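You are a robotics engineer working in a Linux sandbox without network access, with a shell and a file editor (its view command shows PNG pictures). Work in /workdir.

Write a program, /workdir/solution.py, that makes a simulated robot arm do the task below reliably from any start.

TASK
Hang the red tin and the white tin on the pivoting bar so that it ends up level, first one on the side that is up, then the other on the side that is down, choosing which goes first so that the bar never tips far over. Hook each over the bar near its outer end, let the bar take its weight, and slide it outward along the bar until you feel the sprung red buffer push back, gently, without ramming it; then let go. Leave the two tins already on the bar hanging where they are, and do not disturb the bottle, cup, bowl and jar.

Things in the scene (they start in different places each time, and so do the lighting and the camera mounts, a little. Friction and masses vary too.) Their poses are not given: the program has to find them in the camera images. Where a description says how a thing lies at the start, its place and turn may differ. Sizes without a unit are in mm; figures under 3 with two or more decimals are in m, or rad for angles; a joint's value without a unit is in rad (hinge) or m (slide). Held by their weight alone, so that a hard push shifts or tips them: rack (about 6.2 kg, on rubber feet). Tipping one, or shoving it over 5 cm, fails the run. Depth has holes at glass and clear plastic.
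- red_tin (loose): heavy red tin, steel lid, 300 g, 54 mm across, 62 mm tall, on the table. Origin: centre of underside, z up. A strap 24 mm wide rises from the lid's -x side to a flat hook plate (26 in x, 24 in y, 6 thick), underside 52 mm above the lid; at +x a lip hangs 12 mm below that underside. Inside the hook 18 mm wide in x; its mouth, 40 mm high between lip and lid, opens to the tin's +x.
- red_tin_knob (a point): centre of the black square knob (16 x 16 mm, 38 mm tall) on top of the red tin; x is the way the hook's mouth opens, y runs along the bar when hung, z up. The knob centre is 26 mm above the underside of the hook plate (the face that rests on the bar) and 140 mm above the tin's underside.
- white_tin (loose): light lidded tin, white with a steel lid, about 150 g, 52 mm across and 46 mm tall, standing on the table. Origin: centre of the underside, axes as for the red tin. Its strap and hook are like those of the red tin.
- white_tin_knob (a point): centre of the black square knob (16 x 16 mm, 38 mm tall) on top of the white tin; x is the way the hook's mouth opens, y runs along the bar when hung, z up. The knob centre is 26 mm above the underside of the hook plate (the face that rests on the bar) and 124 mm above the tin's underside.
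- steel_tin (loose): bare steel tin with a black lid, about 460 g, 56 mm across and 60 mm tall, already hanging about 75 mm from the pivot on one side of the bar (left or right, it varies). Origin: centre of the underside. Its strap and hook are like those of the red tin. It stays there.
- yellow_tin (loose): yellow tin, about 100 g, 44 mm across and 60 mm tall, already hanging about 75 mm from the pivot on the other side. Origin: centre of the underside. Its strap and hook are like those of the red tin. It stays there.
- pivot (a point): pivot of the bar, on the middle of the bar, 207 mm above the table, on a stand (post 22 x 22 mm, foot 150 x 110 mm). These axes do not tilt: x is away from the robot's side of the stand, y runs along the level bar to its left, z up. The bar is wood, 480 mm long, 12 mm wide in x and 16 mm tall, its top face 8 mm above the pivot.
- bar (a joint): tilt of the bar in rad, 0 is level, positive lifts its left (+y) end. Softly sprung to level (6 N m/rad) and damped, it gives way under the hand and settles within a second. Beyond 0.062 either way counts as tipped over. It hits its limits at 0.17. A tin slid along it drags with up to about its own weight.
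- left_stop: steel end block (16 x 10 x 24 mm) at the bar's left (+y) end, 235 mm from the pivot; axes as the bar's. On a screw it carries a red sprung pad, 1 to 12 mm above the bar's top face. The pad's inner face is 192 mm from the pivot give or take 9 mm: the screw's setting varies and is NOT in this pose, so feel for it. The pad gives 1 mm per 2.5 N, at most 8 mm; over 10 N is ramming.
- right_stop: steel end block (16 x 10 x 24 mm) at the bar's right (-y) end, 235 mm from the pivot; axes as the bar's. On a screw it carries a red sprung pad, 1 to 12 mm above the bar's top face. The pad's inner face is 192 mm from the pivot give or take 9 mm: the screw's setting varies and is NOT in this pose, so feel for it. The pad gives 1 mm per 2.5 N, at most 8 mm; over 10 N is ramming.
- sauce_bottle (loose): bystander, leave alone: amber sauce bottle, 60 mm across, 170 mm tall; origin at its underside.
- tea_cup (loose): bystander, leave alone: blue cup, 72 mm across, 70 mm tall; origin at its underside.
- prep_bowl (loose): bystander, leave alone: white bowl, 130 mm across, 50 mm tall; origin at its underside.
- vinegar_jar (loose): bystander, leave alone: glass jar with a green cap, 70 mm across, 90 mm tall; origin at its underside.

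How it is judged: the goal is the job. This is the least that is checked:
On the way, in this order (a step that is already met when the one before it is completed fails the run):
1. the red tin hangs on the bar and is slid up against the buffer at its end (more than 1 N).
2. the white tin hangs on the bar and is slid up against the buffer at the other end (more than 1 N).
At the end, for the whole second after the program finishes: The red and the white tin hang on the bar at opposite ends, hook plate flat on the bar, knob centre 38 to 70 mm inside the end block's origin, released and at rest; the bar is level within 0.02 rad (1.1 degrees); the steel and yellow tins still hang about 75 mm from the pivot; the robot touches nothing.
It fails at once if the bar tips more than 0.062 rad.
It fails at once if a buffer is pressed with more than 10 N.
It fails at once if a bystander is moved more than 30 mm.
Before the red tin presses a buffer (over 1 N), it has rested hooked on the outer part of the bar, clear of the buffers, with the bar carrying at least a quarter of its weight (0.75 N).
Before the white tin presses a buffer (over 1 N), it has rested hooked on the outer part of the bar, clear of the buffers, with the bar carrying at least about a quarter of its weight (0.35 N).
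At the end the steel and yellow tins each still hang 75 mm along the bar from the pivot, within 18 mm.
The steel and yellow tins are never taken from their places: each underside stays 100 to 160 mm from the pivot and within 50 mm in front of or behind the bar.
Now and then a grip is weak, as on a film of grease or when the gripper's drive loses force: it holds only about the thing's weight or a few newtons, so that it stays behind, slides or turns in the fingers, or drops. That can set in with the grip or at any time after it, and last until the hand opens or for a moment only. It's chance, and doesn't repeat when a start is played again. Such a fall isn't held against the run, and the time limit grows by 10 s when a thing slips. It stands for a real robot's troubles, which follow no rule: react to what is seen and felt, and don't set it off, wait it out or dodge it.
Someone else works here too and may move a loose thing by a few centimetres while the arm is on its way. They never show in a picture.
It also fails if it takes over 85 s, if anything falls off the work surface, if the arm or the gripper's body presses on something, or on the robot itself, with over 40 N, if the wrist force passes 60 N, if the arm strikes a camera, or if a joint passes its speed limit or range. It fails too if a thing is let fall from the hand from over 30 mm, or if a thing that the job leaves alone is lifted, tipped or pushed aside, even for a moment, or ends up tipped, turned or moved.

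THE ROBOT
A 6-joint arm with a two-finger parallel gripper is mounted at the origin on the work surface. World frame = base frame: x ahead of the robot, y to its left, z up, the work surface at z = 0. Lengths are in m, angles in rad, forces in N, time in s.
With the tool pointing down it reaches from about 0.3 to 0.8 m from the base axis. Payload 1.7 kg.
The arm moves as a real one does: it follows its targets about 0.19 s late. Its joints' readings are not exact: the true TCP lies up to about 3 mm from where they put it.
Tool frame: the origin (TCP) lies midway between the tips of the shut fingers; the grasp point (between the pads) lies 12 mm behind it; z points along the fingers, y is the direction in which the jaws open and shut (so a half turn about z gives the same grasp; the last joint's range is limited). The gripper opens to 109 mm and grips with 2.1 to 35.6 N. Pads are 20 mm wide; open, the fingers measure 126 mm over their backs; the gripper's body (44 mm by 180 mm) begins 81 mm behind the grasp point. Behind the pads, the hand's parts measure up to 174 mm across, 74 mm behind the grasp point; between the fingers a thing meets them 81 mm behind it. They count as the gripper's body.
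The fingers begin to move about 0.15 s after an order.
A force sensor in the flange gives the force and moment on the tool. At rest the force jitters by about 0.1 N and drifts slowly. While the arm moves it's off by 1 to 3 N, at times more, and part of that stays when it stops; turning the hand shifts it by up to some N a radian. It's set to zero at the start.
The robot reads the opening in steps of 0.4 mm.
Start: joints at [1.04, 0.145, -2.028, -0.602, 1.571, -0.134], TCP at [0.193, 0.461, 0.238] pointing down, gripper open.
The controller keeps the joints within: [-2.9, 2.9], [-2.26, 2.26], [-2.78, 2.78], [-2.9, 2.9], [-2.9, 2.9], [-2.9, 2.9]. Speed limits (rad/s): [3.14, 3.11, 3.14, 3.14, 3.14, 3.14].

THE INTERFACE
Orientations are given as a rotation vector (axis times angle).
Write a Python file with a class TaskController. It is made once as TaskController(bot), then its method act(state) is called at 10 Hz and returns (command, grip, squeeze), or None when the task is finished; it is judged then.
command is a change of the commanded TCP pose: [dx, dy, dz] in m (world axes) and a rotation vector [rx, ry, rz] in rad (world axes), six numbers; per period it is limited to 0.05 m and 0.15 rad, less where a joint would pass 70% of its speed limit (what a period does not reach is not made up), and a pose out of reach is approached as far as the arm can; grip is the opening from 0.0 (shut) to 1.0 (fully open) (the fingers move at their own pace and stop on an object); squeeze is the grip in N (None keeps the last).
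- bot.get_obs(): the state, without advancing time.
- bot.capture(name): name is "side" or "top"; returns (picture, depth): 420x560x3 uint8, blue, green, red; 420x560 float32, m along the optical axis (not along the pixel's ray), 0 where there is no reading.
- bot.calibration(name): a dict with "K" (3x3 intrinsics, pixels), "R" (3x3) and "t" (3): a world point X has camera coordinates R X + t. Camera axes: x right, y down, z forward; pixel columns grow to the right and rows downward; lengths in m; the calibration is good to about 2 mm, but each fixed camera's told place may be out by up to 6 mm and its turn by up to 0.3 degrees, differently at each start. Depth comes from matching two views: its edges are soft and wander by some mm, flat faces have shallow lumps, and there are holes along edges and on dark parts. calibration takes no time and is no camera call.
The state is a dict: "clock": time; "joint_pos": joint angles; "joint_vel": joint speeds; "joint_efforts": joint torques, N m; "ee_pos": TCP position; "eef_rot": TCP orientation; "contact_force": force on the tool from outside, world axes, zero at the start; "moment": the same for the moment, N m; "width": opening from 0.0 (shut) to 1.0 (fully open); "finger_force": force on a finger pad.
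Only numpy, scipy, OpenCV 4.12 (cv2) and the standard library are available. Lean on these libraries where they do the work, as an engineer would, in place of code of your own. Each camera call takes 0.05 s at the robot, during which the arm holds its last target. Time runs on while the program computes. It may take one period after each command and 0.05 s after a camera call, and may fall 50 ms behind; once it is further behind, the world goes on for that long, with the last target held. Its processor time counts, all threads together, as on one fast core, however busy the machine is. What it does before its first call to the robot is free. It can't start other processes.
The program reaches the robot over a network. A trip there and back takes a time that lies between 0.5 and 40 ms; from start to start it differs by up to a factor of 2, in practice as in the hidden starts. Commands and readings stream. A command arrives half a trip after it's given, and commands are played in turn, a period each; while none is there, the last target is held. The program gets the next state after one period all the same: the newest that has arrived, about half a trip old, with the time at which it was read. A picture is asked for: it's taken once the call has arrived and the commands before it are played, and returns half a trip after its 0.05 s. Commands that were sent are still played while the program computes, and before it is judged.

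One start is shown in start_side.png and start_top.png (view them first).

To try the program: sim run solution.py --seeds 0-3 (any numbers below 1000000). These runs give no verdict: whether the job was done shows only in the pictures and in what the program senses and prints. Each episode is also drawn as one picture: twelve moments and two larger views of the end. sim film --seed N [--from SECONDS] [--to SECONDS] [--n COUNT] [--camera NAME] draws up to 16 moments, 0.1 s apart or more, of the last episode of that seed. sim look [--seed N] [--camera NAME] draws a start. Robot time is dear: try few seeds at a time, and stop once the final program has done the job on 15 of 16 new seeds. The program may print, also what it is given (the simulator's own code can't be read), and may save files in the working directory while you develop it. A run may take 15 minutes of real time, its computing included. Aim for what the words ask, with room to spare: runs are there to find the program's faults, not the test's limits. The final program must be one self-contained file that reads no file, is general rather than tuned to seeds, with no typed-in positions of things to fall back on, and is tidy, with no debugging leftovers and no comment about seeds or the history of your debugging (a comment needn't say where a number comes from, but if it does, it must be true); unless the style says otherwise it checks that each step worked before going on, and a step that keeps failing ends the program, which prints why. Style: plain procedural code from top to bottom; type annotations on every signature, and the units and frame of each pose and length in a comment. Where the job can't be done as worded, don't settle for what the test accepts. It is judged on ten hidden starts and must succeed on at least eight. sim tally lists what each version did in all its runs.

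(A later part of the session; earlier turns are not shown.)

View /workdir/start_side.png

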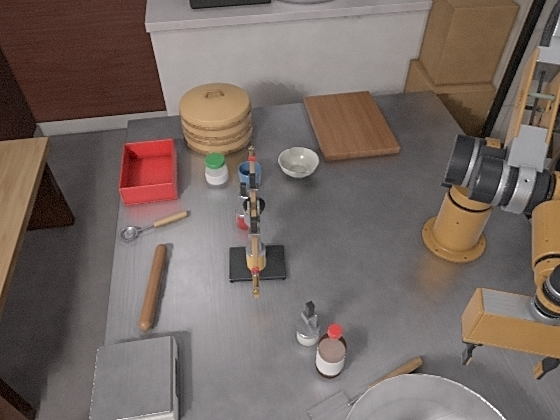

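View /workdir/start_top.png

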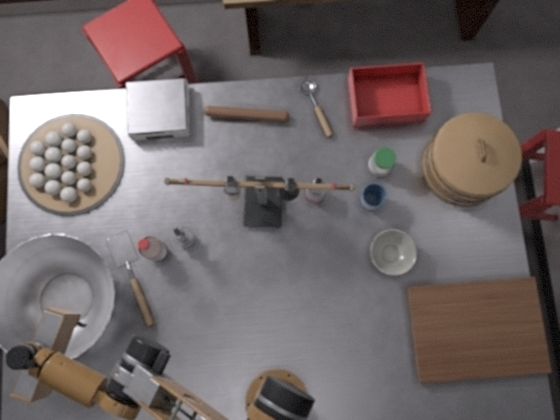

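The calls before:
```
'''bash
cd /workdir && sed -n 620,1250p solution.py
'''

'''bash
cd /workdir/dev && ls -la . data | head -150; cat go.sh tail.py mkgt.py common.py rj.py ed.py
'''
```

```text
    end_gaps = np.maximum(clearance(obstacles, moving, [start, goal]), 0.0)

    def clear(a: Array, b: Array) -> bool:
        """Whether the straight way between two tool poses is clear; less room is asked near tight ends."""
        key = a.tobytes() + b.tobytes()
        if key not in checked:
            way = change(a, b)
            count = int(np.linalg.norm(way[:3]) / 0.015 + np.linalg.norm(way[3:]) / 0.15) + 2
            tools = between(a, b, np.linspace(0, 1, count))
            away = np.linalg.norm(np.array(tools)[:, None, :3, 3] - ends, axis=2)
            wanted = np.minimum(0.014, (end_gaps - 0.003 + 0.1 * away).min(1))
            checked[key] = all(np.all(clearance(obstacles, moving, tools[part]) > wanted[part])
                               for part in (slice(1, None, 5), slice(None)))  # a few poses first, to fail fast
        return checked[key]

    if not low and clear(start, goal):
        return [goal]
    shifts = grid((0.0, -0.04, -0.09, 0.05), (0.0, -0.07, 0.07), [0.0])  # m, world axes
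    levels = np.arange(0.21, 0.47, 0.05)  # m, world z of the TCP
    levels = np.unique(np.r_[ends[:, 2], levels[levels > ends[:, 2].min()]])
    options = []
    for out, back, level in itertools.product(shifts, shifts, levels):
        first, last = ends[0] + out, ends[1] + back
        legs = np.array([np.linalg.norm(out), abs(level - first[2]), abs(level - last[2]), np.linalg.norm(back)])
        across = np.linalg.norm((first - last)[:2]) * (1 + 5 * low * (level - levels[0]))
        options.append((legs.sum() + across + 0.05 * np.sum(legs > 1e-3), out, back, level))
    for _, out, back, level in sorted(options, key=lambda option: option[0]):
        first, last = pose(out) @ start, pose(back) @ goal
        up, over = (pose((0, 0, level - end[2, 3])) @ (righted(end) if level > end[2, 3] + 0.1 else end)
                    for end in (first, last))
        if clear(start, first) and clear(last, goal) and clear(first, up) and clear(over, last) and clear(up, over):
            return [first, up, over, last, goal]
    return None


def first_station(bar: Bar, side: int) -> float:
    """Station (m) at which a tin is hooked on."""
    return bar.pads[side] - PLATE_HALF - SLIDE_LENGTH


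def hanging_poses(job: Job, tin: Tin, side: int) -> list[Array]:
    """The tin's poses in front of the bar, hooked over it, and at the buffer with the bar weighed down."""
    frame, station = bar_pose(job.bar, job.bar.tilt), first_station(job.bar, side)
    return [frame @ on_bar(tin, side, station, ENTRY_LIFT, ENTRY_GAP), frame @ on_bar(tin, side, station),
            frame @ on_bar(tin, side, station + SLIDE_LENGTH, -0.016)]


def choose_grasp(job: Job, obstacles: Obstacles, tin: Tin, frame: Array, side: int, twists: Any) -> Optional[tuple]:
    """Lean and twist (rad) of the best grasp of a tin at a pose, and whether it can be hung on a side with it.

    A hand that leans toward the robot leaves the hook in view of the cameras, and reaches under the bar.
    """
    hand, choices = moving_points(WORK_OPENING), []
    hanging = hanging_poses(job, tin, side)
    for twist in twists:
        for lean in np.arange(-0.45, 0.91, 0.15):
            hold = grasp_on(tin, lean, twist)
            tool = frame @ hold
            gap = clearance(obstacles, hand, [tool, backed_off(tool), pose((0, 0, CARRY_HEIGHT)) @ tool]).min()
            if gap > 0.006:
                at_bar = [spot @ hold for spot in hanging]
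                at_bar = [at_bar[0], backed_off(at_bar[2])]
                hangs = twist == 0 and clearance(obstacles, hand, at_bar).min() > 0.003
                cost = abs(lean - 0.45) + 60 * max(0.0, 0.018 - gap) + abs(twist) + 3 * (not hangs)
                choices.append((cost, lean, twist, hangs))
        if choices and twist == 0:
            break
    return min(choices)[1:] if choices else None


def in_the_way(job: Job, frame: Array, side: int) -> bool:
    """Whether the white tin standing at a pose would hinder hanging the red tin on a side."""
    spots = np.array([spot[:2, 3] for spot in hanging_poses(job, RED, side)])
    return bool(np.linalg.norm(spots - frame[:2, 3], axis=1).min() < RED.radius + 0.018 + 0.016)


def free_spots(job: Job, tin: Tin, side: int) -> Generator[Array, None, None]:
    """Poses on the table in front of the bar, nearest first, from which the held tin can be taken and hung on a side."""
    obstacles, here = obstacles_of(job, tin), job.target @ np.linalg.inv(job.hold)
    places = place(bar_pose(job.bar, 0.0), grid(np.arange(-0.22, -0.06, 0.025), span(0.24, 0.03), [-PIVOT_HEIGHT]))
    laden = moving_points(WORK_OPENING, tin, job.hold)
    places = np.r_[[here[:3, 3] * (1, 1, 0)], places]
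    for spot in places[np.argsort(np.linalg.norm(places - here[:3, 3], axis=1))]:
        frame = pose(spot, yaw=job.bar.yaw)
        if tin is WHITE and RED not in job.hung and in_the_way(job, frame, -side):
            continue
        if clearance(obstacles, laden, [frame @ job.hold, backed_off(frame @ job.hold)]).min() > 0.016:
            grasp = choose_grasp(job, obstacles, tin, frame, side, [0.0])
            if grasp and grasp[2]:
                yield frame


# ---------------------------------------------------------------- moving and sensing

def tool_pose(state: dict) -> Array:
    """The tool pose that the robot reports."""
    tool = pose(state["ee_pos"])
    tool[:3, :3] = Rotation.from_rotvec(state["eef_rot"]).as_matrix()
    return tool


def width(job: Job) -> float:
    """Opening (m) that the gripper reports."""
    return job.state["width"] * FULL_OPENING


def command(job: Job, tool: Array) -> Steps:
    """Send one period's target (a tool pose), then check that the held tin is still there."""
    way, job.target = change(job.target, tool), tool
    yield way, job.opening / FULL_OPENING, job.squeeze
    if job.held is not None and width(job) < KNOB_WIDTH / 2:
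        tin, job.held, job.carrying = job.held, None, False
        raise Setback(f"the {tin.name} slipped out of the fingers")
    if job.carrying and width(job) < KNOB_EDGE_WIDTH:
        job.carrying, job.hold = False, pose((0, 0, 0.02)) @ job.hold
        raise Setback(f"the {job.held.name} slid to the fingertips")


def wait(job: Job, seconds: float) -> Steps:
    for _ in range(round(seconds / PERIOD)):
        yield from command(job, job.target)


def settle(job: Job) -> Steps:
    """Wait until the arm, which follows late, has come to rest."""
    yield from wait(job, 0.2)
    for _ in range(10):
        before = job.state["ee_pos"]
        yield from wait(job, PERIOD)
        lag = np.linalg.norm(job.state["ee_pos"] - job.target[:3, 3])
        if np.linalg.norm(job.state["ee_pos"] - before) < 0.0004 and lag < 0.002:
            return


def move(job: Job, goal: Array, speed: float, stop: Optional[Callable[[], bool]] = None) -> Steps:
    """Move straight to a tool pose at a mean speed (m/s), easing in and out; return whether stop ended it early."""
    start, way = job.target, change(job.target, goal)
    length, angle = np.linalg.norm(way[:3]), np.linalg.norm(way[3:])
    if length < 2e-4 and angle < 2e-3:
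        return False
    joint_travel = 8 * abs(np.diff([arm_at(t)[1] for t in between(start, goal, np.linspace(0, 1, 9))], axis=0)).max()
    seconds = max(length / speed, np.sqrt(4 * length), angle / 0.7, joint_travel / 1.2, 2 * PERIOD)
    share = np.linspace(0, 1, int(np.ceil(seconds / PERIOD)) + 1)[1:]
    force = job.state["contact_force"]
    for tool in between(start, goal, share ** 2 * (3 - 2 * share)):
        yield from command(job, tool)
        bumped = np.linalg.norm(job.state["contact_force"] - force) > 12
        if bumped or (stop is not None and stop()):
            yield from command(job, tool_pose(job.state))
            if bumped:
                raise Setback("the hand ran into something")
            return True
    return False


def travel(job: Job, goal: Array, waypoints: Optional[list[Array]] = None) -> Steps:
    """Go to a tool pose around the obstacles, or through the given tool poses, and come to rest."""
    laden = job.held is not None
    moving = moving_points(job.opening if not laden else KNOB_WIDTH, job.held, job.hold)
    waypoints = waypoints or route(obstacles_of(job), moving, job.target, goal, laden)
    if waypoints is None:
        raise Setback("there is no clear way to go")
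    for tool in waypoints:
        yield from move(job, tool, 0.2 if laden else 0.28)
    yield from settle(job)


def set_jaws(job: Job, opening: float, squeeze: float) -> Steps:
    """Drive the jaws toward an opening (m) with a squeeze (N), and wait until they stop."""
    job.opening, job.squeeze = opening, squeeze
    yield from wait(job, 0.3)
    for _ in range(12):
        before = width(job)
        yield from wait(job, PERIOD)
        if abs(width(job) - before) < 0.0005 or abs(width(job) - opening) < 0.002:
            return


def push_along(job: Job, point: Array, direction: Array) -> float:
    """The force (N), plus an offset, on a point (m, tool frame) against a world direction.

    It is read from the moment, which the long hand makes far steadier than the force reading.
    """
    tool = tool_pose(job.state)
    lever = np.cross(tool[:3, :3] @ (point + (0, 0, SENSOR_BEHIND_TCP)), direction)
    return float(-job.state["moment"] @ lever / (lever @ lever))


def capture(job: Job, frames: int = 1) -> None:
    """Put the mean of some new frames of each camera into the views."""
    for index, name in enumerate(CAMERAS):
        images, depths = (np.array(stack, np.float32) for stack in zip(*[job.bot.capture(name) for _ in range(frames)]))
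        depth = depths.sum(0) / np.maximum(1, np.count_nonzero(depths, 0))
        job.views[index] = job.views[index]._replace(image=images.mean(0), depth=depth)
    job.state = job.bot.get_obs()


def look(job: Job, search: float = 2.0, gain: float = 0.6) -> None:
    """Take pictures and correct the cameras by where the hand shows, within a search range (px)."""
    capture(job)
    job.views = [aimed_at_hand(view, tool_pose(job.state), width(job), search, gain) for view in job.views]


def robot_solids(job: Job) -> list[Array]:
    """The robot as it stands now; m in the world frame."""
    return arm_solids(tool_pose(job.state), width(job))


def update_tins(job: Job, views: list[View], robot: list[Array], tins: list[Tin]) -> list[Tin]:
    """Look for tins on the table, past the robot's solids (m, world frame); note and return those seen."""
    covers = [cover_of(view, fixed_solids(job)[1:] + robot) for view in views]
    places = slim_things(views, covers)
    found = {tin: find_tin(views, covers, tin, places, job.standing.get(tin)) for tin in tins}
    job.standing.update({tin: frame for tin, frame in found.items() if frame is not None})
    return [tin for tin in tins if found[tin] is not None]


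def update_tilt(job: Job) -> None:
    """Measure the bar's tilt in new pictures."""
    capture(job)
    frame = bar_pose(job.bar, job.bar.tilt)
    hiding = robot_solids(job) + [tin_hulls(tin, frame @ spot)[1] for tin, spot in job.hung.items()]
    if job.held is not None:
        hiding.append(tin_hulls(job.held, tool_pose(job.state) @ np.linalg.inv(job.hold))[1])
    job.bar = job.bar._replace(tilt=bar_tilt(job, hiding))


def update_hold(job: Job) -> float:
    """See in the side camera how the tin sits between the jaws; return how far (m) it has slid down since last seen."""
    look(job)
    tin, tool, views = job.held, tool_pose(job.state), job.views[:1]
    covers = [cover_of(views[0], fixed_solids(job)[1:] + robot_solids(job))]
    frame, knob = tool @ np.linalg.inv(job.hold), pose((0, 0, tin.height + GRASP_ABOVE_LID))
    swings = span(0.18, 0.06)  # rad about the jaws' axis
    shifts = grid(span(0.0075, 0.0015), [0], np.arange(-0.024, 0.005, 0.002))  # m, tin axes
    frames = [frame @ knob @ pose(pitch=swing) @ np.linalg.inv(knob) for swing in swings]
    bonus = -0.03 * (swings != 0)[:, None] - 0.02 * (abs(shifts[:, 2]) > 0.005)  # only clear evidence counts
    seen, _ = best_fit(views, covers, tin, frames, shifts @ frame[:3, :3].T, bonus)
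    shifts = grid(span(0.0015, 0.00025), [0], span(0.001, 0.001))
    seen, score = best_fit(views, covers, tin, [seen], shifts @ frame[:3, :3].T)
    job.dbg = score
    if score < 0.07:
        return 0.0
    slid = frame[2, 3] - seen[2, 3]
    noise = slid if slid < 0.006 else 0.0  # m; the camera reads height less well than the robot does
    job.hold = np.linalg.inv(pose((0, 0, noise)) @ seen) @ tool
    return slid - noise


# ---------------------------------------------------------------- the job

def lookouts() -> list[Array]:
    """Tool poses above anything on the table: in plain view of both cameras, and out of the way on either side."""
    return [pose((0.49, 0.08, 0.31), roll=np.pi, pitch=-0.5), pose((0.32, 0.36, 0.31), roll=np.pi),
            pose((0.32, -0.36, 0.31), roll=np.pi)]


def survey(job: Job) -> Steps:
    """Picture the table, show the hand to the cameras to correct them, and find everything."""
    for name in CAMERAS:
        told = job.bot.calibration(name)
        job.views.append(View(told["K"], told["R"], told["t"], np.empty(0), np.empty(0)))
    capture(job, 2)
    first, robot = list(job.views), robot_solids(job)
    job.opening = WORK_OPENING
    yield from move(job, lookouts()[0], 0.32)
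    yield from settle(job)
    look(job, search=8.0, gain=1.0)
    job.first_views = [view._replace(R=now.R, t=now.t) for view, now in zip(first, job.views)]
    job.bar = job.first_bar = find_bar(job.first_views)
    seen = update_tins(job, job.first_views, robot, [RED, WHITE])
    if len(seen) < 2:
        raise Failure("the two loose tins are not both in sight")
    tins = [solid for tin, frame in job.standing.items() for solid in tin_hulls(tin, frame)]
    job.clutter = find_clutter(job.first_views, rack_solids(job.bar)[1:] + robot + tins)


def search_for(job: Job, tin: Tin) -> Steps:
    """Find a tin near where it should stand, taking the arm out of the top camera's way if need be."""
    capture(job)
    if update_tins(job, job.views, robot_solids(job), [tin]):
        return
    pixel = project(job.views[1], job.standing[tin][None, None, :3, 3])
    for tool in sorted(lookouts(), key=lambda tool: np.linalg.norm(change(job.target, tool)[:3])):
        if not sample(cover_of(job.views[1], arm_solids(tool, job.opening), 15), pixel).any():
            yield from travel(job, tool)
            capture(job)
            if update_tins(job, job.views, robot_solids(job), [tin]):
                return
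    raise Failure(f"the {tin.name} is not standing anywhere in sight")


def approach(job: Job, tin: Tin, side: int) -> Steps:
    """Bring the open hand to hover at the tin, following it if it is moved; return the chosen grasp."""
    job.opening, confirmed = WORK_OPENING, False
    for _ in range(ATTEMPTS):
        frame = job.standing[tin]
        grasp = choose_grasp(job, obstacles_of(job, tin), tin, frame, side, [0.0, 0.2, -0.2, 0.4, -0.4, 0.6, -0.6])
        if grasp is None:
            raise Failure(f"there is no room to take hold of the {tin.name}")
        yield from travel(job, backed_off(frame @ grasp_on(tin, *grasp[:2])))
        look(job)
        seen = tin in update_tins(job, job.views, robot_solids(job), list(job.standing))
        if not seen and not confirmed:  # it is gone, or hidden by the hand and the rack
            yield from search_for(job, tin)
            confirmed = True
        elif np.linalg.norm(job.standing[tin][:3, 3] - frame[:3, 3]) < 0.008:
            return grasp
    raise Failure(f"the {tin.name} does not stay where it is seen")


def pinch(job: Job, tool: Array) -> Steps:
    """Close lightly on the knob at a tool pose; return how far (rad) its faces are turned from the jaws'."""
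    yield from move(job, tool, 0.07)
    yield from settle(job)
    yield from set_jaws(job, 0.0, LIGHT_SQUEEZE)
    if not 0.8 * KNOB_WIDTH < width(job) < 1.5 * KNOB_WIDTH:
        raise Setback("the fingers missed the knob")
    return max(0.0, np.arcsin(min(1.0, (width(job) + 0.0002) / (np.sqrt(2) * KNOB_WIDTH))) - np.pi / 4)


def pick(job: Job, tin: Tin, side: int) -> Steps:
    """Take the tin by its knob and lift it off the table; return whether it can be hung on a side as it is held."""
    lean, twist, hangs = yield from approach(job, tin, side)
    frame, hold = job.standing[tin], grasp_on(tin, lean, twist)
    skew = yield from pinch(job, frame @ hold)
    if hangs and skew > 0.09:  # the width tells how far the knob is turned but not which way
        first_skew, hand, obstacles = skew, moving_points(WORK_OPENING), obstacles_of(job, tin)
        for turned in (frame @ pose(yaw=first_skew), frame @ pose(yaw=-first_skew)):
            if skew > 0.09 and clearance(obstacles, hand, [turned @ hold])[0] > 0.005:
                yield from set_jaws(job, WORK_OPENING, LIGHT_SQUEEZE)
                frame = job.standing[tin] = turned
                skew = yield from pinch(job, frame @ hold)
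    job.squeeze = FIRM_SQUEEZE
    yield from wait(job, 0.2)
    job.held, job.hold = tin, np.linalg.inv(job.standing.pop(tin)) @ tool_pose(job.state)
    hold = job.hold
    yield from move(job, pose((0, 0, CARRY_HEIGHT)) @ job.target, 0.06)
    yield from settle(job)
    if update_hold(job) > 0.008 or width(job) < KNOB_EDGE_WIDTH:
        job.hold = hold
        yield from lower_to_table(job, frame)
        raise Setback(f"the {tin.name} did not come up with the hand")
    job.hold, job.carrying = hold, True
    return hangs and skew <= 0.13


def let_go(job: Job) -> Steps:
    """Open the jaws and draw the hand back."""
    job.held, job.carrying = None, False
    yield from set_jaws(job, WORK_OPENING, LIGHT_SQUEEZE)
    yield from move(job, backed_off(job.target), 0.1)


def lower_to_table(job: Job, frame: Array) -> Steps:
    """Lower the held tin toward a pose on the table until the table bears it, and open the jaws."""
    tin, load = job.held, job.state["contact_force"][2]
    job.carrying, job.squeeze = False, 2 * LIGHT_SQUEEZE
    yield from move(job, frame @ job.hold, 0.025, lambda: job.state["contact_force"][2] - load > tin.weight + 2.0)
    yield from settle(job)
    job.held, job.standing[tin] = None, frame
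    yield from set_jaws(job, WORK_OPENING, LIGHT_SQUEEZE)


def set_down(job: Job, side: int) -> Steps:
    """Stand the held tin on a free spot from which it can be hung on a side."""
    tin, obstacles = job.held, obstacles_of(job)
    for frame in itertools.islice(free_spots(job, tin, side), 4):
        above = pose((0, 0, CARRY_HEIGHT / 2)) @ frame @ job.hold
        waypoints = route(obstacles, moving_points(KNOB_WIDTH, tin, job.hold), job.target, above, True)
        if waypoints:
            break
    else:
        raise Failure(f"there is no free spot for the {tin.name}")
    yield from travel(job, above, waypoints)
    slid = place(job.hold, (0, 0, -GRASP_BEHIND_TCP))[2] - tin.height - GRASP_ABOVE_LID  # m, but only roughly known
    job.hold = pose((0, 0, -slid)) @ job.hold
    yield from lower_to_table(job, frame)
    yield from move(job, backed_off(job.target), 0.1)


def hook_on(job: Job, tin: Tin, side: int) -> Steps:
    """Carry the held tin to the bar and pass its hook over it."""
    yield from travel(job, hanging_poses(job, tin, side)[0] @ job.hold)
    if update_hold(job) > 0.012:
        raise Setback(f"the {tin.name} slid down in the fingers")
    job.carrying = False
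    first = job.first_views[0]._replace(R=job.views[0].R, t=job.views[0].t)
    start = job.bar._replace(tilt=job.first_bar.tilt)
    job.bar = job.bar._replace(x=job.bar.x + wood_shift(first, start, side))
    entry, inward = hanging_poses(job, tin, side)[0], bar_pose(job.bar, 0.0)[:3, 0]
    yield from move(job, entry @ job.hold, 0.05)
    hook = place(np.linalg.inv(job.hold), (0, 0, tin.height + PLATE_ABOVE_LID - ENTRY_LIFT))  # m, tool frame
    rest = push_along(job, hook, inward)
    goal = entry @ pose((ENTRY_GAP, 0, 0)) @ job.hold
    yield from move(job, goal, 0.04, lambda: push_along(job, hook, inward) - rest > 2.5)
    yield from settle(job)
    short = (goal[:3, 3] - job.target[:3, 3]) @ inward  # m
    if short > 0.008:
        yield from move(job, entry @ job.hold, 0.04)
        raise Setback("the hook met the bar instead of passing over it")
    if short > 0.0002 or push_along(job, hook, inward) - rest > 1.0:  # the strap touches the bar
        job.hold = np.linalg.inv(entry @ pose((ENTRY_GAP + 0.003, 0, 0))) @ job.target
        yield from move(job, entry @ pose((ENTRY_GAP, 0, 0)) @ job.hold, 0.02)


def tilt_under(tin: Tin, side: int, station: float, share: float, unloaded: float) -> float:
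    """Tilt (rad) of the bar, from its unloaded tilt (rad), with a share of the tin's weight at a station (m)."""
    return unloaded - side * share * tin.weight * station / BAR_STIFFNESS


def seat(job: Job, tin: Tin, side: int, unloaded: float) -> Steps:
    """Lower the hooked tin in steps, watching the bar give from its unloaded tilt (rad), until it bears most of it."""
    station, frame = first_station(job.bar, side), bar_pose(job.bar, unloaded)
    loaded = tilt_under(tin, side, station, 0.85, unloaded)
    wanted = side * (unloaded - loaded) * station  # m that the bar should sink under the hook
    step = 0.9 * (TIPPED + side * tilt_under(tin, side, station, 1.0, unloaded)) * station  # m; cannot tip a laden bar
    lift, sunk, slid = ENTRY_LIFT, 0.0, False  # m: plate above the unloaded bar; bar below its unloaded height
    while sunk < max(0.003, wanted - step):
        if lift < -wanted - 0.006:
            yield from unhook(job, tin, side, unloaded)
        lift -= min(step, max(lift + wanted, 0.003))
        yield from move(job, frame @ on_bar(tin, side, station, lift) @ job.hold, 0.04)
        yield from settle(job)
        update_tilt(job)
        sunk = side * (unloaded - job.bar.tilt) * station
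        if sunk > 0.003 and sunk + lift > 0.007 and not slid:  # too early: the tin has slid, or its lip is on the bar
            hold = job.hold
            slid, job.hold = width(job) < KNOB_EDGE_WIDTH or update_hold(job) > 0.005, hold
            if not slid:
                yield from unhook(job, tin, side, unloaded)
    job.hold = np.linalg.inv(frame @ on_bar(tin, side, station, -sunk)) @ job.target
    yield from move(job, bar_pose(job.bar, loaded) @ on_bar(tin, side, station) @ job.hold, 0.02)
    yield from settle(job)
    if slid:
        job.held = None
        raise Setback(f"the {tin.name} slid down onto the bar")
    update_tilt(job)


def unhook(job: Job, tin: Tin, side: int, unloaded: float) -> Steps:
    """Take a hook that has not seated back off the bar, which returns to its unloaded tilt (rad), and say so."""
    job.bar = job.bar._replace(tilt=unloaded)
    for gap in (0.0, ENTRY_GAP):
        clear = on_bar(tin, side, first_station(job.bar, side), ENTRY_LIFT + 0.008, gap)
        yield from move(job, bar_pose(job.bar, unloaded) @ clear @ job.hold, 0.04)
    raise Setback("the hook did not seat on the bar")


def slide_to_buffer(job: Job, tin: Tin, side: int) -> Steps:
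    """Slide the hung tin outward until the buffer pushes back, then ease off; return the station (m) it ends at."""
    start, outward = job.target, side * bar_pose(job.bar, job.bar.tilt)[:3, 1]
    plate = place(np.linalg.inv(job.hold), (0, 0, tin.height + PLATE_ABOVE_LID))  # m, tool frame
    hooked = side * place(np.linalg.inv(bar_pose(job.bar, job.bar.tilt)) @ start, plate)[1]  # m, station
    to_pad, slid, pushes = job.bar.pads[side] - PLATE_HALF - hooked, 0.0, []  # m, m, N
    while slid < to_pad + 0.012:
        slid += PERIOD * (0.010 if slid < to_pad - 0.006 else 0.003)
        yield from command(job, pose(slid * outward) @ start)
        pushes.append(push_along(job, plate, outward))
        if len(pushes) >= 10 and pushes[-1] - (drag := np.median(pushes[5:])) > BUFFER_PUSH:
            yield from wait(job, 0.4)
            press = push_along(job, plate, outward) - drag
            if press > BUFFER_PUSH:
                slid -= press / PAD_STIFFNESS
                yield from move(job, pose(slid * outward) @ start, 0.01)
                print(f"{tin.name}: felt the buffer push back with {press:.1f} N")
                return hooked + slid
    yield from move(job, start, 0.02)
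    yield from settle(job)
    raise Setback("no buffer was felt")


def hand_over(job: Job, tin: Tin, side: int, station: float, unloaded: float) -> Steps:
    """Lower the tin at a station (m) until the bar, from its unloaded tilt (rad), bears nearly all of it; let go."""
    yield from settle(job)
    update_tilt(job)
    rest = np.clip(job.bar.tilt - tilt_under(tin, side, station, 0.93, unloaded), -0.03, 0.03)  # rad
    if side * rest > 0:
        frame = bar_pose(job.bar, job.bar.tilt)
        yield from move(job, frame @ pose(roll=-rest) @ np.linalg.inv(frame) @ job.target, 0.01)
        yield from settle(job)
    yield from let_go(job)
    yield from settle(job)
    update_tilt(job)
    if abs(job.bar.tilt - tilt_under(tin, side, station, 1.0, unloaded)) > 0.02:
        raise Setback(f"the bar does not show the {tin.name}'s weight")
    job.hung[tin] = on_bar(tin, side, station)


def regain(job: Job, tin: Tin, side: int, unloaded: float) -> Steps:
    """After a setback with the hand empty, find the tin; return whether it is held again, hanging on the bar."""
    lost = job.target @ np.linalg.inv(job.hold) if tin not in job.standing else job.standing[tin]
    yield from let_go(job)
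    yield from settle(job)
    update_tilt(job)
    station = side * place(np.linalg.inv(bar_pose(job.bar, job.bar.tilt)) @ lost, (0, 0, tin.height + PLATE_ABOVE_LID))[1]
    if tin not in job.standing and side * (job.bar.tilt - tilt_under(tin, side, first_station(job.bar, side), 0.5, unloaded)) < 0:
        job.hold = grasp_on(tin, np.arcsin(job.hold[0, 2]))
        yield from pinch(job, bar_pose(job.bar, job.bar.tilt) @ on_bar(tin, side, station) @ job.hold)
        job.held, job.squeeze = tin, FIRM_SQUEEZE
        loaded = bar_pose(job.bar, tilt_under(tin, side, first_station(job.bar, side), 0.85, unloaded))
        yield from move(job, loaded @ on_bar(tin, side, first_station(job.bar, side)) @ job.hold, 0.02)
        yield from settle(job)
        update_tilt(job)
        return True
    job.bar = job.bar._replace(tilt=unloaded)
    job.standing[tin] = pose((*lost[:2, 3], 0.0), yaw=yaw_of(lost))
    yield from search_for(job, tin)
    return False


def fetch(job: Job, tin: Tin, side: int) -> Steps:
    """Pick up the tin so that it can be hung on a side, first moving it into the open if need be."""
    for _ in range(ATTEMPTS):
        if (yield from pick(job, tin, side)):
            return
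        yield from set_down(job, side)
    raise Failure(f"the {tin.name} cannot be held square")


def clear_the_way(job: Job, side: int) -> Steps:
    """Move the white tin if it stands where the red tin has to hang on a side."""
    for attempt in range(ATTEMPTS):
        try:
            if attempt and job.held is None:
                yield from regain(job, WHITE, -side, job.bar.tilt)
            if job.held is None and in_the_way(job, job.standing[WHITE], side):
                yield from pick(job, WHITE, -side)
            if job.held is not None:
                yield from set_down(job, -side)
            return
        except Setback as setback:
            print(f"white tin: {setback}")
    raise Failure("the white tin could not be moved out of the way")


def hang(job: Job, tin: Tin, side: int) -> Steps:
    """Hang a tin against the buffer on a side of the bar."""
    unloaded, seated = job.bar.tilt, False  # rad
    for attempt in range(ATTEMPTS):
        try:
            if attempt and job.held is None:
                seated = yield from regain(job, tin, side, unloaded)
            elif attempt and not seated:
                yield from set_down(job, side)
            if job.held is None:
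                if tin is RED:
                    yield from clear_the_way(job, side)
                yield from fetch(job, tin, side)
            if not seated:
                yield from hook_on(job, tin, side)
                yield from seat(job, tin, side, unloaded)
                seated = True
            station = yield from slide_to_buffer(job, tin, side)
            yield from hand_over(job, tin, side, station, unloaded)
            return
        except Setback as setback:
            print(f"{tin.name}: {setback}")
    raise Failure(f"the {tin.name} could not be hung in {ATTEMPTS} attempts")


def whole_job(job: Job) -> Steps:
    try:
        yield from survey(job)
        yield from hang(job, RED, job.bar.light_side)
        yield from hang(job, WHITE, -job.bar.light_side)
        yield from wait(job, 1.5)
        update_tilt(job)
        if abs(job.bar.tilt) > 0.02:
            raise Failure(f"both tins hang, but the bar is tilted by {job.bar.tilt:.3f} rad")
        print(f"done: both tins hang and the bar is tilted by {job.bar.tilt:.3f} rad")
    except (Failure, Setback) as reason:
        print(f"stopped: {reason}")


class TaskController:
    def __init__(self, bot: Any) -> None:
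        state = bot.get_obs()
        self.job = Job(bot, state, tool_pose(state), FULL_OPENING, LIGHT_SQUEEZE)
        self.steps = whole_job(self.job)

    def act(self, state: dict) -> Optional[Command]:
        self.job.state = state
        return next(self.steps, None)
```

```text
.:
total 4620
drwxr-xr-x 2 agent agent    4096 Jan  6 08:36 .
drwxr-xr-x 5 agent agent    4096 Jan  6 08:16 ..
-rw-r--r-- 1 agent agent    3430 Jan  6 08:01 R.pkl
-rw-r--r-- 1 agent agent 1400357 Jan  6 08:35 a.png
-rw-r--r-- 1 agent agent   47220 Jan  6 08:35 all.txt
-rw-r--r-- 1 agent agent 1314655 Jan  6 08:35 b.png
-rw-r--r-- 1 agent agent    1939 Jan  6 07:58 common.py
-rw-r--r-- 1 agent agent   67731 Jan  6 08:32 dbg.py
-rw-r--r-- 1 agent agent     396 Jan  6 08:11 ed.py
-rw-r--r-- 1 agent agent    1951 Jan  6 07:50 explore.py
-rw-r--r-- 1 agent agent    1436 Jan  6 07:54 explore2.py
-rw-r--r-- 1 agent agent    1635 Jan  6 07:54 explore3.py
-rw-r--r-- 1 agent agent    2284 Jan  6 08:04 explore4.py
-rwxr-xr-x 1 agent agent     209 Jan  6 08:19 go.sh
-rw-r--r-- 1 agent agent     395 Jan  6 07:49 grab.py
-rw-r--r-- 1 agent agent    1441 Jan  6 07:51 kin.py
-rw-r--r-- 1 agent agent   12223 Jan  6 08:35 last.txt
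-rw-r--r-- 1 agent agent    2183 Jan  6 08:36 mkgt.py
-rw-r--r-- 1 agent agent    2216 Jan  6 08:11 off.py
-rw-r--r-- 1 agent agent   12265 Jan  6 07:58 p1.py
-rw-r--r-- 1 agent agent    2850 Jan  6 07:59 p2.py
-rw-r--r-- 1 agent agent    6323 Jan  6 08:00 p3.py
-rw-r--r-- 1 agent agent     843 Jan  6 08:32 probe.py
-rw-r--r-- 1 agent agent     253 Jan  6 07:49 ren.py
-rw-r--r-- 1 agent agent     863 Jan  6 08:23 rj.py
-rw-r--r-- 1 agent agent    1248 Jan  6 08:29 sh.py
-rw-r--r-- 1 agent agent  757362 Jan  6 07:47 side.png
-rw-r--r-- 1 agent agent     480 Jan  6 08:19 summ.py
-rw-r--r-- 1 agent agent     754 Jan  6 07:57 t1.py
-rw-r--r-- 1 agent agent     784 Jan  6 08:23 t10.py
-rw-r--r-- 1 agent agent      90 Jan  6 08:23 t11.py
-rw-r--r-- 1 agent agent    1712 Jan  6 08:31 t12.py
-rw-r--r-- 1 agent agent    1257 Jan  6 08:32 t13.py
-rw-r--r-- 1 agent agent     460 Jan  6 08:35 t14.py
-rw-r--r-- 1 agent agent    2588 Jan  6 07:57 t2.py
-rw-r--r-- 1 agent agent     672 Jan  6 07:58 t3.py
-rw-r--r-- 1 agent agent     964 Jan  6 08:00 t4.py
-rw-r--r-- 1 agent agent     634 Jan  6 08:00 t5.py
-rw-r--r-- 1 agent agent    1184 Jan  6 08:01 t6.py
-rw-r--r-- 1 agent agent     482 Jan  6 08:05 t7.py
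-rw-r--r-- 1 agent agent     484 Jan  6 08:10 t8.py
-rw-r--r-- 1 agent agent     491 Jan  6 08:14 t9.py
-rw-r--r-- 1 agent agent    3322 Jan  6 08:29 tail.py
-rw-r--r-- 1 agent agent  933929 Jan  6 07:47 top.png
-rw-r--r-- 1 agent agent     753 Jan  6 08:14 tr.py
-rw-r--r-- 1 agent agent     983 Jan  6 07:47 v1.py
-rw-r--r-- 1 agent agent    1351 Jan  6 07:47 v2.py
-rw-r--r-- 1 agent agent     895 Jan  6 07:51 v3.py
-rw-r--r-- 1 agent agent     387 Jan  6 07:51 v4.py
-rw-r--r-- 1 agent agent     806 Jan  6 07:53 v5.py
#!/bin/bash
cd /workdir; cat solution.py dev/tail.py $2 > dev/dbg.py; sim run dev/dbg.py --seeds $1 > dev/last.txt; cat dev/last.txt >> dev/all.txt; python3 dev/ren.py r v < dev/last.txt | grep -v "printed:" 

# ======== development wrapper
import pickle as _pk, inspect as _in, time as _tm, traceback as _tb
np.set_printoptions(precision=4,suppress=True,linewidth=200)
_J=[None]; _LOG=[]; _SH=[]; _STK=[]
def _t(): return _J[0].state['clock']
def _wrapg(n,info=None):
    f=globals()[n]
    def g(*a,**k):
        t0=_t(); _STK.append(n)
        try: r=yield from f(*a,**k)
        finally: _STK.pop()
        print('%5.1f-%5.1f %s%s -> %s %s'%(t0,_t(),' '*len(_STK),n,np.round(np.array(r,float),3) if r is not None else '',info(*a) if info else '')); return r
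    globals()[n]=g
for _n in 'survey search_for approach pick set_down hook_on seat slide_to_buffer hand_over regain'.split(): _wrapg(_n)
_wrapg('pinch',lambda j,*a:'w %.1f'%(width(j)*1e3))
def _wrap(n,info):
    f=globals()[n]
    def g(*a,**k):
        t0=_tm.process_time(); pre=_J[0].hold; r=f(*a,**k); s=info(r,pre,*a)
        if s: print('%5.1f       %s. %s (%.2fs) %s'%(_t(),' '*len(_STK),n,_tm.process_time()-t0,s))
        return r
    globals()[n]=g
_wrap('find_bar',lambda r,p,*a:str(np.array(r[:4]))+str(np.array(list(r.pads.values()))))
_wrap('wood_shift',lambda r,p,*a:'%.1f'%(r*1e3) if _STK[-1]!='survey' else '')
def _tl(r,p,j):
    s='%.3f'%j.bar.tilt
    if j.held is not None:
        q=place(np.linalg.inv(bar_pose(j.bar,j.bar.tilt))@tool_pose(j.state)@np.linalg.inv(j.hold),(0,0,j.held.height+.052)); s+=' plate %s'%((q-(0,0,.008))*1e3).round(1)
    return s
_wrap('update_tilt',lambda r,p,j:_tl(r,p,j) if _STK[-1:]!=['seat'] or abs(j.bar.tilt)<.03 or j.held is WHITE and abs(j.bar.tilt)<.025 else '')
_wrap('update_hold',lambda r,p,j:'slid %.1f score %.2f moved %s pitch %.2f'%(r*1e3,getattr(j,'dbg',0),((place(p@np.linalg.inv(j.hold),(0,0,.11))-(0,0,.11))*1e3).round(1),(p@np.linalg.inv(j.hold))[0,2]))
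_wrap('update_tins',lambda r,p,j,*a:' '.join('%s %s %.0f'%(t.name,j.standing[t][:2,3],np.degrees(yaw_of(j.standing[t]))) for t in r) or 'none')
_wrap('route',lambda r,p,o,m,s,g,l:'NONE' if r is None else ('' if len(r)==1 else str(np.unique(np.round([q[:3,3] for q in r],3),axis=0).shape[0])+' legs maxz %.2f'%max(q[2,3] for q in r)))
_cap=capture
def capture(job,frames=1):
    _cap(job,frames)
    if _STK[-1:]==['seat'] and _in.stack(0)[1].function=='update_tilt' and abs(job.bar.tilt)>.036: return
    _SH.append(dict(st=job.state,stk=list(_STK),views=[(v.K,v.R,v.t,v.image.round().astype(np.uint8),(v.depth if _STK[-1:] not in(['seat'],['hand_over']) else v.depth[:1,:1]).astype(np.float16)) for v in job.views],bar=job.bar and tuple(job.bar),hold=job.hold,held=job.held and job.held.name,standing={t.name:f for t,f in job.standing.items()}))
_TC=TaskController
class TaskController(_TC):
    def act(s,st):
        _J[0]=s.job
        try: c=super().act(st)
        except Exception: print(_tb.format_exc()); c=None
        _LOG.append(dict(st,target=s.job.target,stk=list(_STK)))
        if c is not None and 'FAULT' in globals(): c=FAULT(s.job,c)
        if c is None or (st['clock']>83.5 and not hasattr(s,'sv')):
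            s.sv=1; j=s.job
            nm='/workdir/data/g%d.pkl'%int(abs(j.bot.calibration('top')['t'][0])*1e7)
            _pk.dump(dict(log=_LOG,shots=_SH,first_bar=j.first_bar and tuple(j.first_bar),first=[(v.R,v.t) for v in j.first_views]),open(nm,'wb'))
            if c is None: print('FILE',nm)
        return c
from rj import *
import glob,re
D=[]
for fn in sorted(glob.glob('../data/r*.pkl')):
    seed=int(re.findall(r'r(\d+)\.pkl',fn)[0]); job=rjob(seed); S=job.S
    if len(S)<5: continue
    # first pick of each tin: yaw of the hand at the best pinch
    picks=[list(g) for k,g in itertools.groupby(job.log,lambda l:l['stk'][:1]==['pick']) if k]; done=set()
    for g in picks:
        pin=[list(q)[-1] for k,q in itertools.groupby(g,lambda l:l['stk'][-1]=='pinch') if k]
        if not pin: continue
        l=pin[-1]; T=tool_pose(l); tin=RED if l['ee_pos'][2]>.128 else WHITE
        if tin in done: continue
        done.add(tin); yaw=np.arctan2(T[0,1],-T[1,1]); w=l['width']*109
        if seed==29 and tin is WHITE: yaw=np.radians(33); w=16
        if w>16.7: continue
        ks=[k for k,s in enumerate(S) if s['stk'][-1]=='approach' and s['st']['clock']<l['clock']]; k=ks[-1]
        p=place(T,(0,0,-.012))*(1,1,0); V=job.first_views
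        C=[cover_of(v,rack_solids(job.first_bar)[1:]+job.r0) for v in V]
        f=find_tin(V,C,tin,slim_things(V,C),None)
        sets=[]
        if np.linalg.norm(f[:3,3]-p)<.008: sets.append((V,C,f[:3,3]))
        s=S[k]; V2=[v._replace(R=n[1],t=n[2]) for v,n in zip(views(s),S[min(k+1,len(S)-1)]['views'])]; C2=[cover_of(v,rack_solids(Bar(*s['bar']))[1:]+arm_solids(tool_pose(s['st']),.036)) for v in V2]
        sets.append((V2,C2,p))
        for j,(V_,C_,p_) in enumerate(sets): D.append(([v._replace(depth=v.depth[:1,:1]) for v in V_],C_,tin,p_,yaw,w,seed,j==len(sets)-1))
        print(seed,tin.name,'gt %.0f w %.1f vis %.0f'%(np.degrees(yaw),w,np.degrees(yaw_of(f))))
pickle.dump(D,open('/tmp/gt.pkl','wb')); print(len(D))
H=pickle.load(open('/tmp/held.pkl','rb'))
job=rjob(29)
for k in(13,17,20):
    s=job.S[k]; v=views(s)[0]; tool=tool_pose(s['st']); H.append((aimed_at_hand(v,tool,.016,2,.6),cover_of(v,rack_solids(Bar(*s['bar']))[1:]+arm_solids(tool,.016)),WHITE,tool@np.linalg.inv(s['hold']),29,k))
off=grid(span(.003,.001),span(.002,.001),[-.002,0])
for v,c,t,f,seed,k in H:
    q=np.array([best_fit([v],[c],t,[f@pose(yaw=j*np.pi/2)],off)[1] for j in range(4)])
    if f[2,3]>.08: print(seed,k,q[0].round(3),(q[1:]-q[0]).round(3))
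import numpy as np, pickle, cv2
def load(i): return pickle.load(open(f'/workdir/data/s{i}.pkl','rb'))
def proj(cal,X):
    p=(np.atleast_2d(X)@cal['R'].T+cal['t'])@cal['K'].T; return p[:,:2]/p[:,2:]
def cloud(cal,d):
    v,u=np.indices(d.shape); K=cal['K']
    P=np.stack([(u-K[0,2])/K[0,0]*d,(v-K[1,2])/K[1,1]*d,d],-1)
    return (P-cal['t'])@cal['R']
import itertools
from scipy.spatial.transform import Rotation as Ro
np.set_printoptions(precision=4,suppress=True,linewidth=200)
def box_edges(lo,hi):
    V=np.array(list(itertools.product(*zip(lo,hi)))); return [(V[i],V[j]) for i in range(8) for j in range(i) if bin(i^j).count('1')==1]
class Zoom:
    def __init__(s,im,cal,X,size,f):
        s.c=np.round(proj(cal,X)[0]); s.cal=cal; s.f=f; s.h=(np.array(size)-1)/2
        s.im=cv2.resize(cv2.getRectSubPix(im.astype(np.uint8),size,tuple(s.c)),None,fx=f,fy=f,interpolation=cv2.INTER_CUBIC)
    def px(s,X): return np.round((proj(s.cal,X)-s.c+s.h+.5)*s.f-.5).astype(int)
    def line(s,a,b,col=(0,255,0)): p=s.px(np.array([a,b])); cv2.line(s.im,tuple(p[0].tolist()),tuple(p[1].tolist()),col,1)
    def dots(s,X,col=(0,255,0)):
        for p in s.px(X): cv2.circle(s.im,tuple(p.tolist()),1,col,-1)
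def loadh(i): return pickle.load(open(f'/workdir/data/h{i}.pkl','rb'))
def toolof(st):
    T=np.eye(4); T[:3,:3]=Ro.from_rotvec(st['eef_rot']).as_matrix(); T[:3,3]=st['ee_pos']; return T
def cal(v): return dict(K=v.K,R=v.R,t=v.t)
def scene(i):
    import p1
    h=loadh(i); V=[]
    for n in p1.CAMERAS:
        c=h[n+'_cal']; s=h['shots'][2]; v=p1.View(c['K'],c['R'],c['t'],s[n][0].astype(np.float32),s[n][1])
        v,_=p1.aimed_at_hand(v,toolof(s['st']),s['st']['width']*.109)
        F=[s[n] for s in h['shots'][:2]]+load(i)[n][:1]
        D=np.array([f[1] for f in F]); 
        V.append(v._replace(image=np.mean([f[0] for f in F],0).astype(np.float32),depth=(D.sum(0)/np.maximum(1,(D>0).sum(0))).astype(np.float32)))
    return V
from sh import *
import time
np.set_printoptions(precision=3,suppress=True,linewidth=200)
def rjob(seed,k=None):
    r=pickle.load(open(f'../data/r{seed}.pkl','rb')); S=r['shots']; s=S[1 if k is None else k]
    job=Job(None,s['st'],tool_pose(s['st']),.036,6); job.first_views=[v._replace(R=R,t=t) for v,(R,t) in zip(views(S[0]),r['first'])]
    job.first_bar=Bar(*r['first_bar']); job.bar=Bar(*s['bar']) if s['bar'] else job.first_bar; job.views=views(s)
    job.r0=arm_solids(tool_pose(S[0]['st']),.109); job.S=S; job.log=r['log']
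    T={t.name:t for t in(RED,WHITE)}
    if len(S)>2:
        job.clutter=find_clutter(job.first_views,rack_solids(job.first_bar)[1:]+job.r0+[q for n,f in S[2]['standing'].items() for q in tin_hulls(T[n],f)])
    job.standing={T[n]:f for n,f in s['standing'].items()}; job.hold=s['hold']; job.held=T.get(s['held'])
    return job
class Ed:
    def __init__(s,f='/workdir/solution.py'): s.f=f; s.s=open(f).read()
    def r(s,a,b,n=1):
        assert s.s.count(a)>=1,('missing',a)
        assert n==0 or s.s.count(a)==n,(s.s.count(a),a)
        s.s=s.s.replace(a,b)
    def fn(s,name,new):
        a=s.s.index('def '+name+'('); b=s.s.index('\n\n\n',a); s.s=s.s[:a]+new.strip('\n')+s.s[b:]
    def w(s): open(s.f,'w').write(s.s)
ls: cannot access 'data': No such file or directory
```

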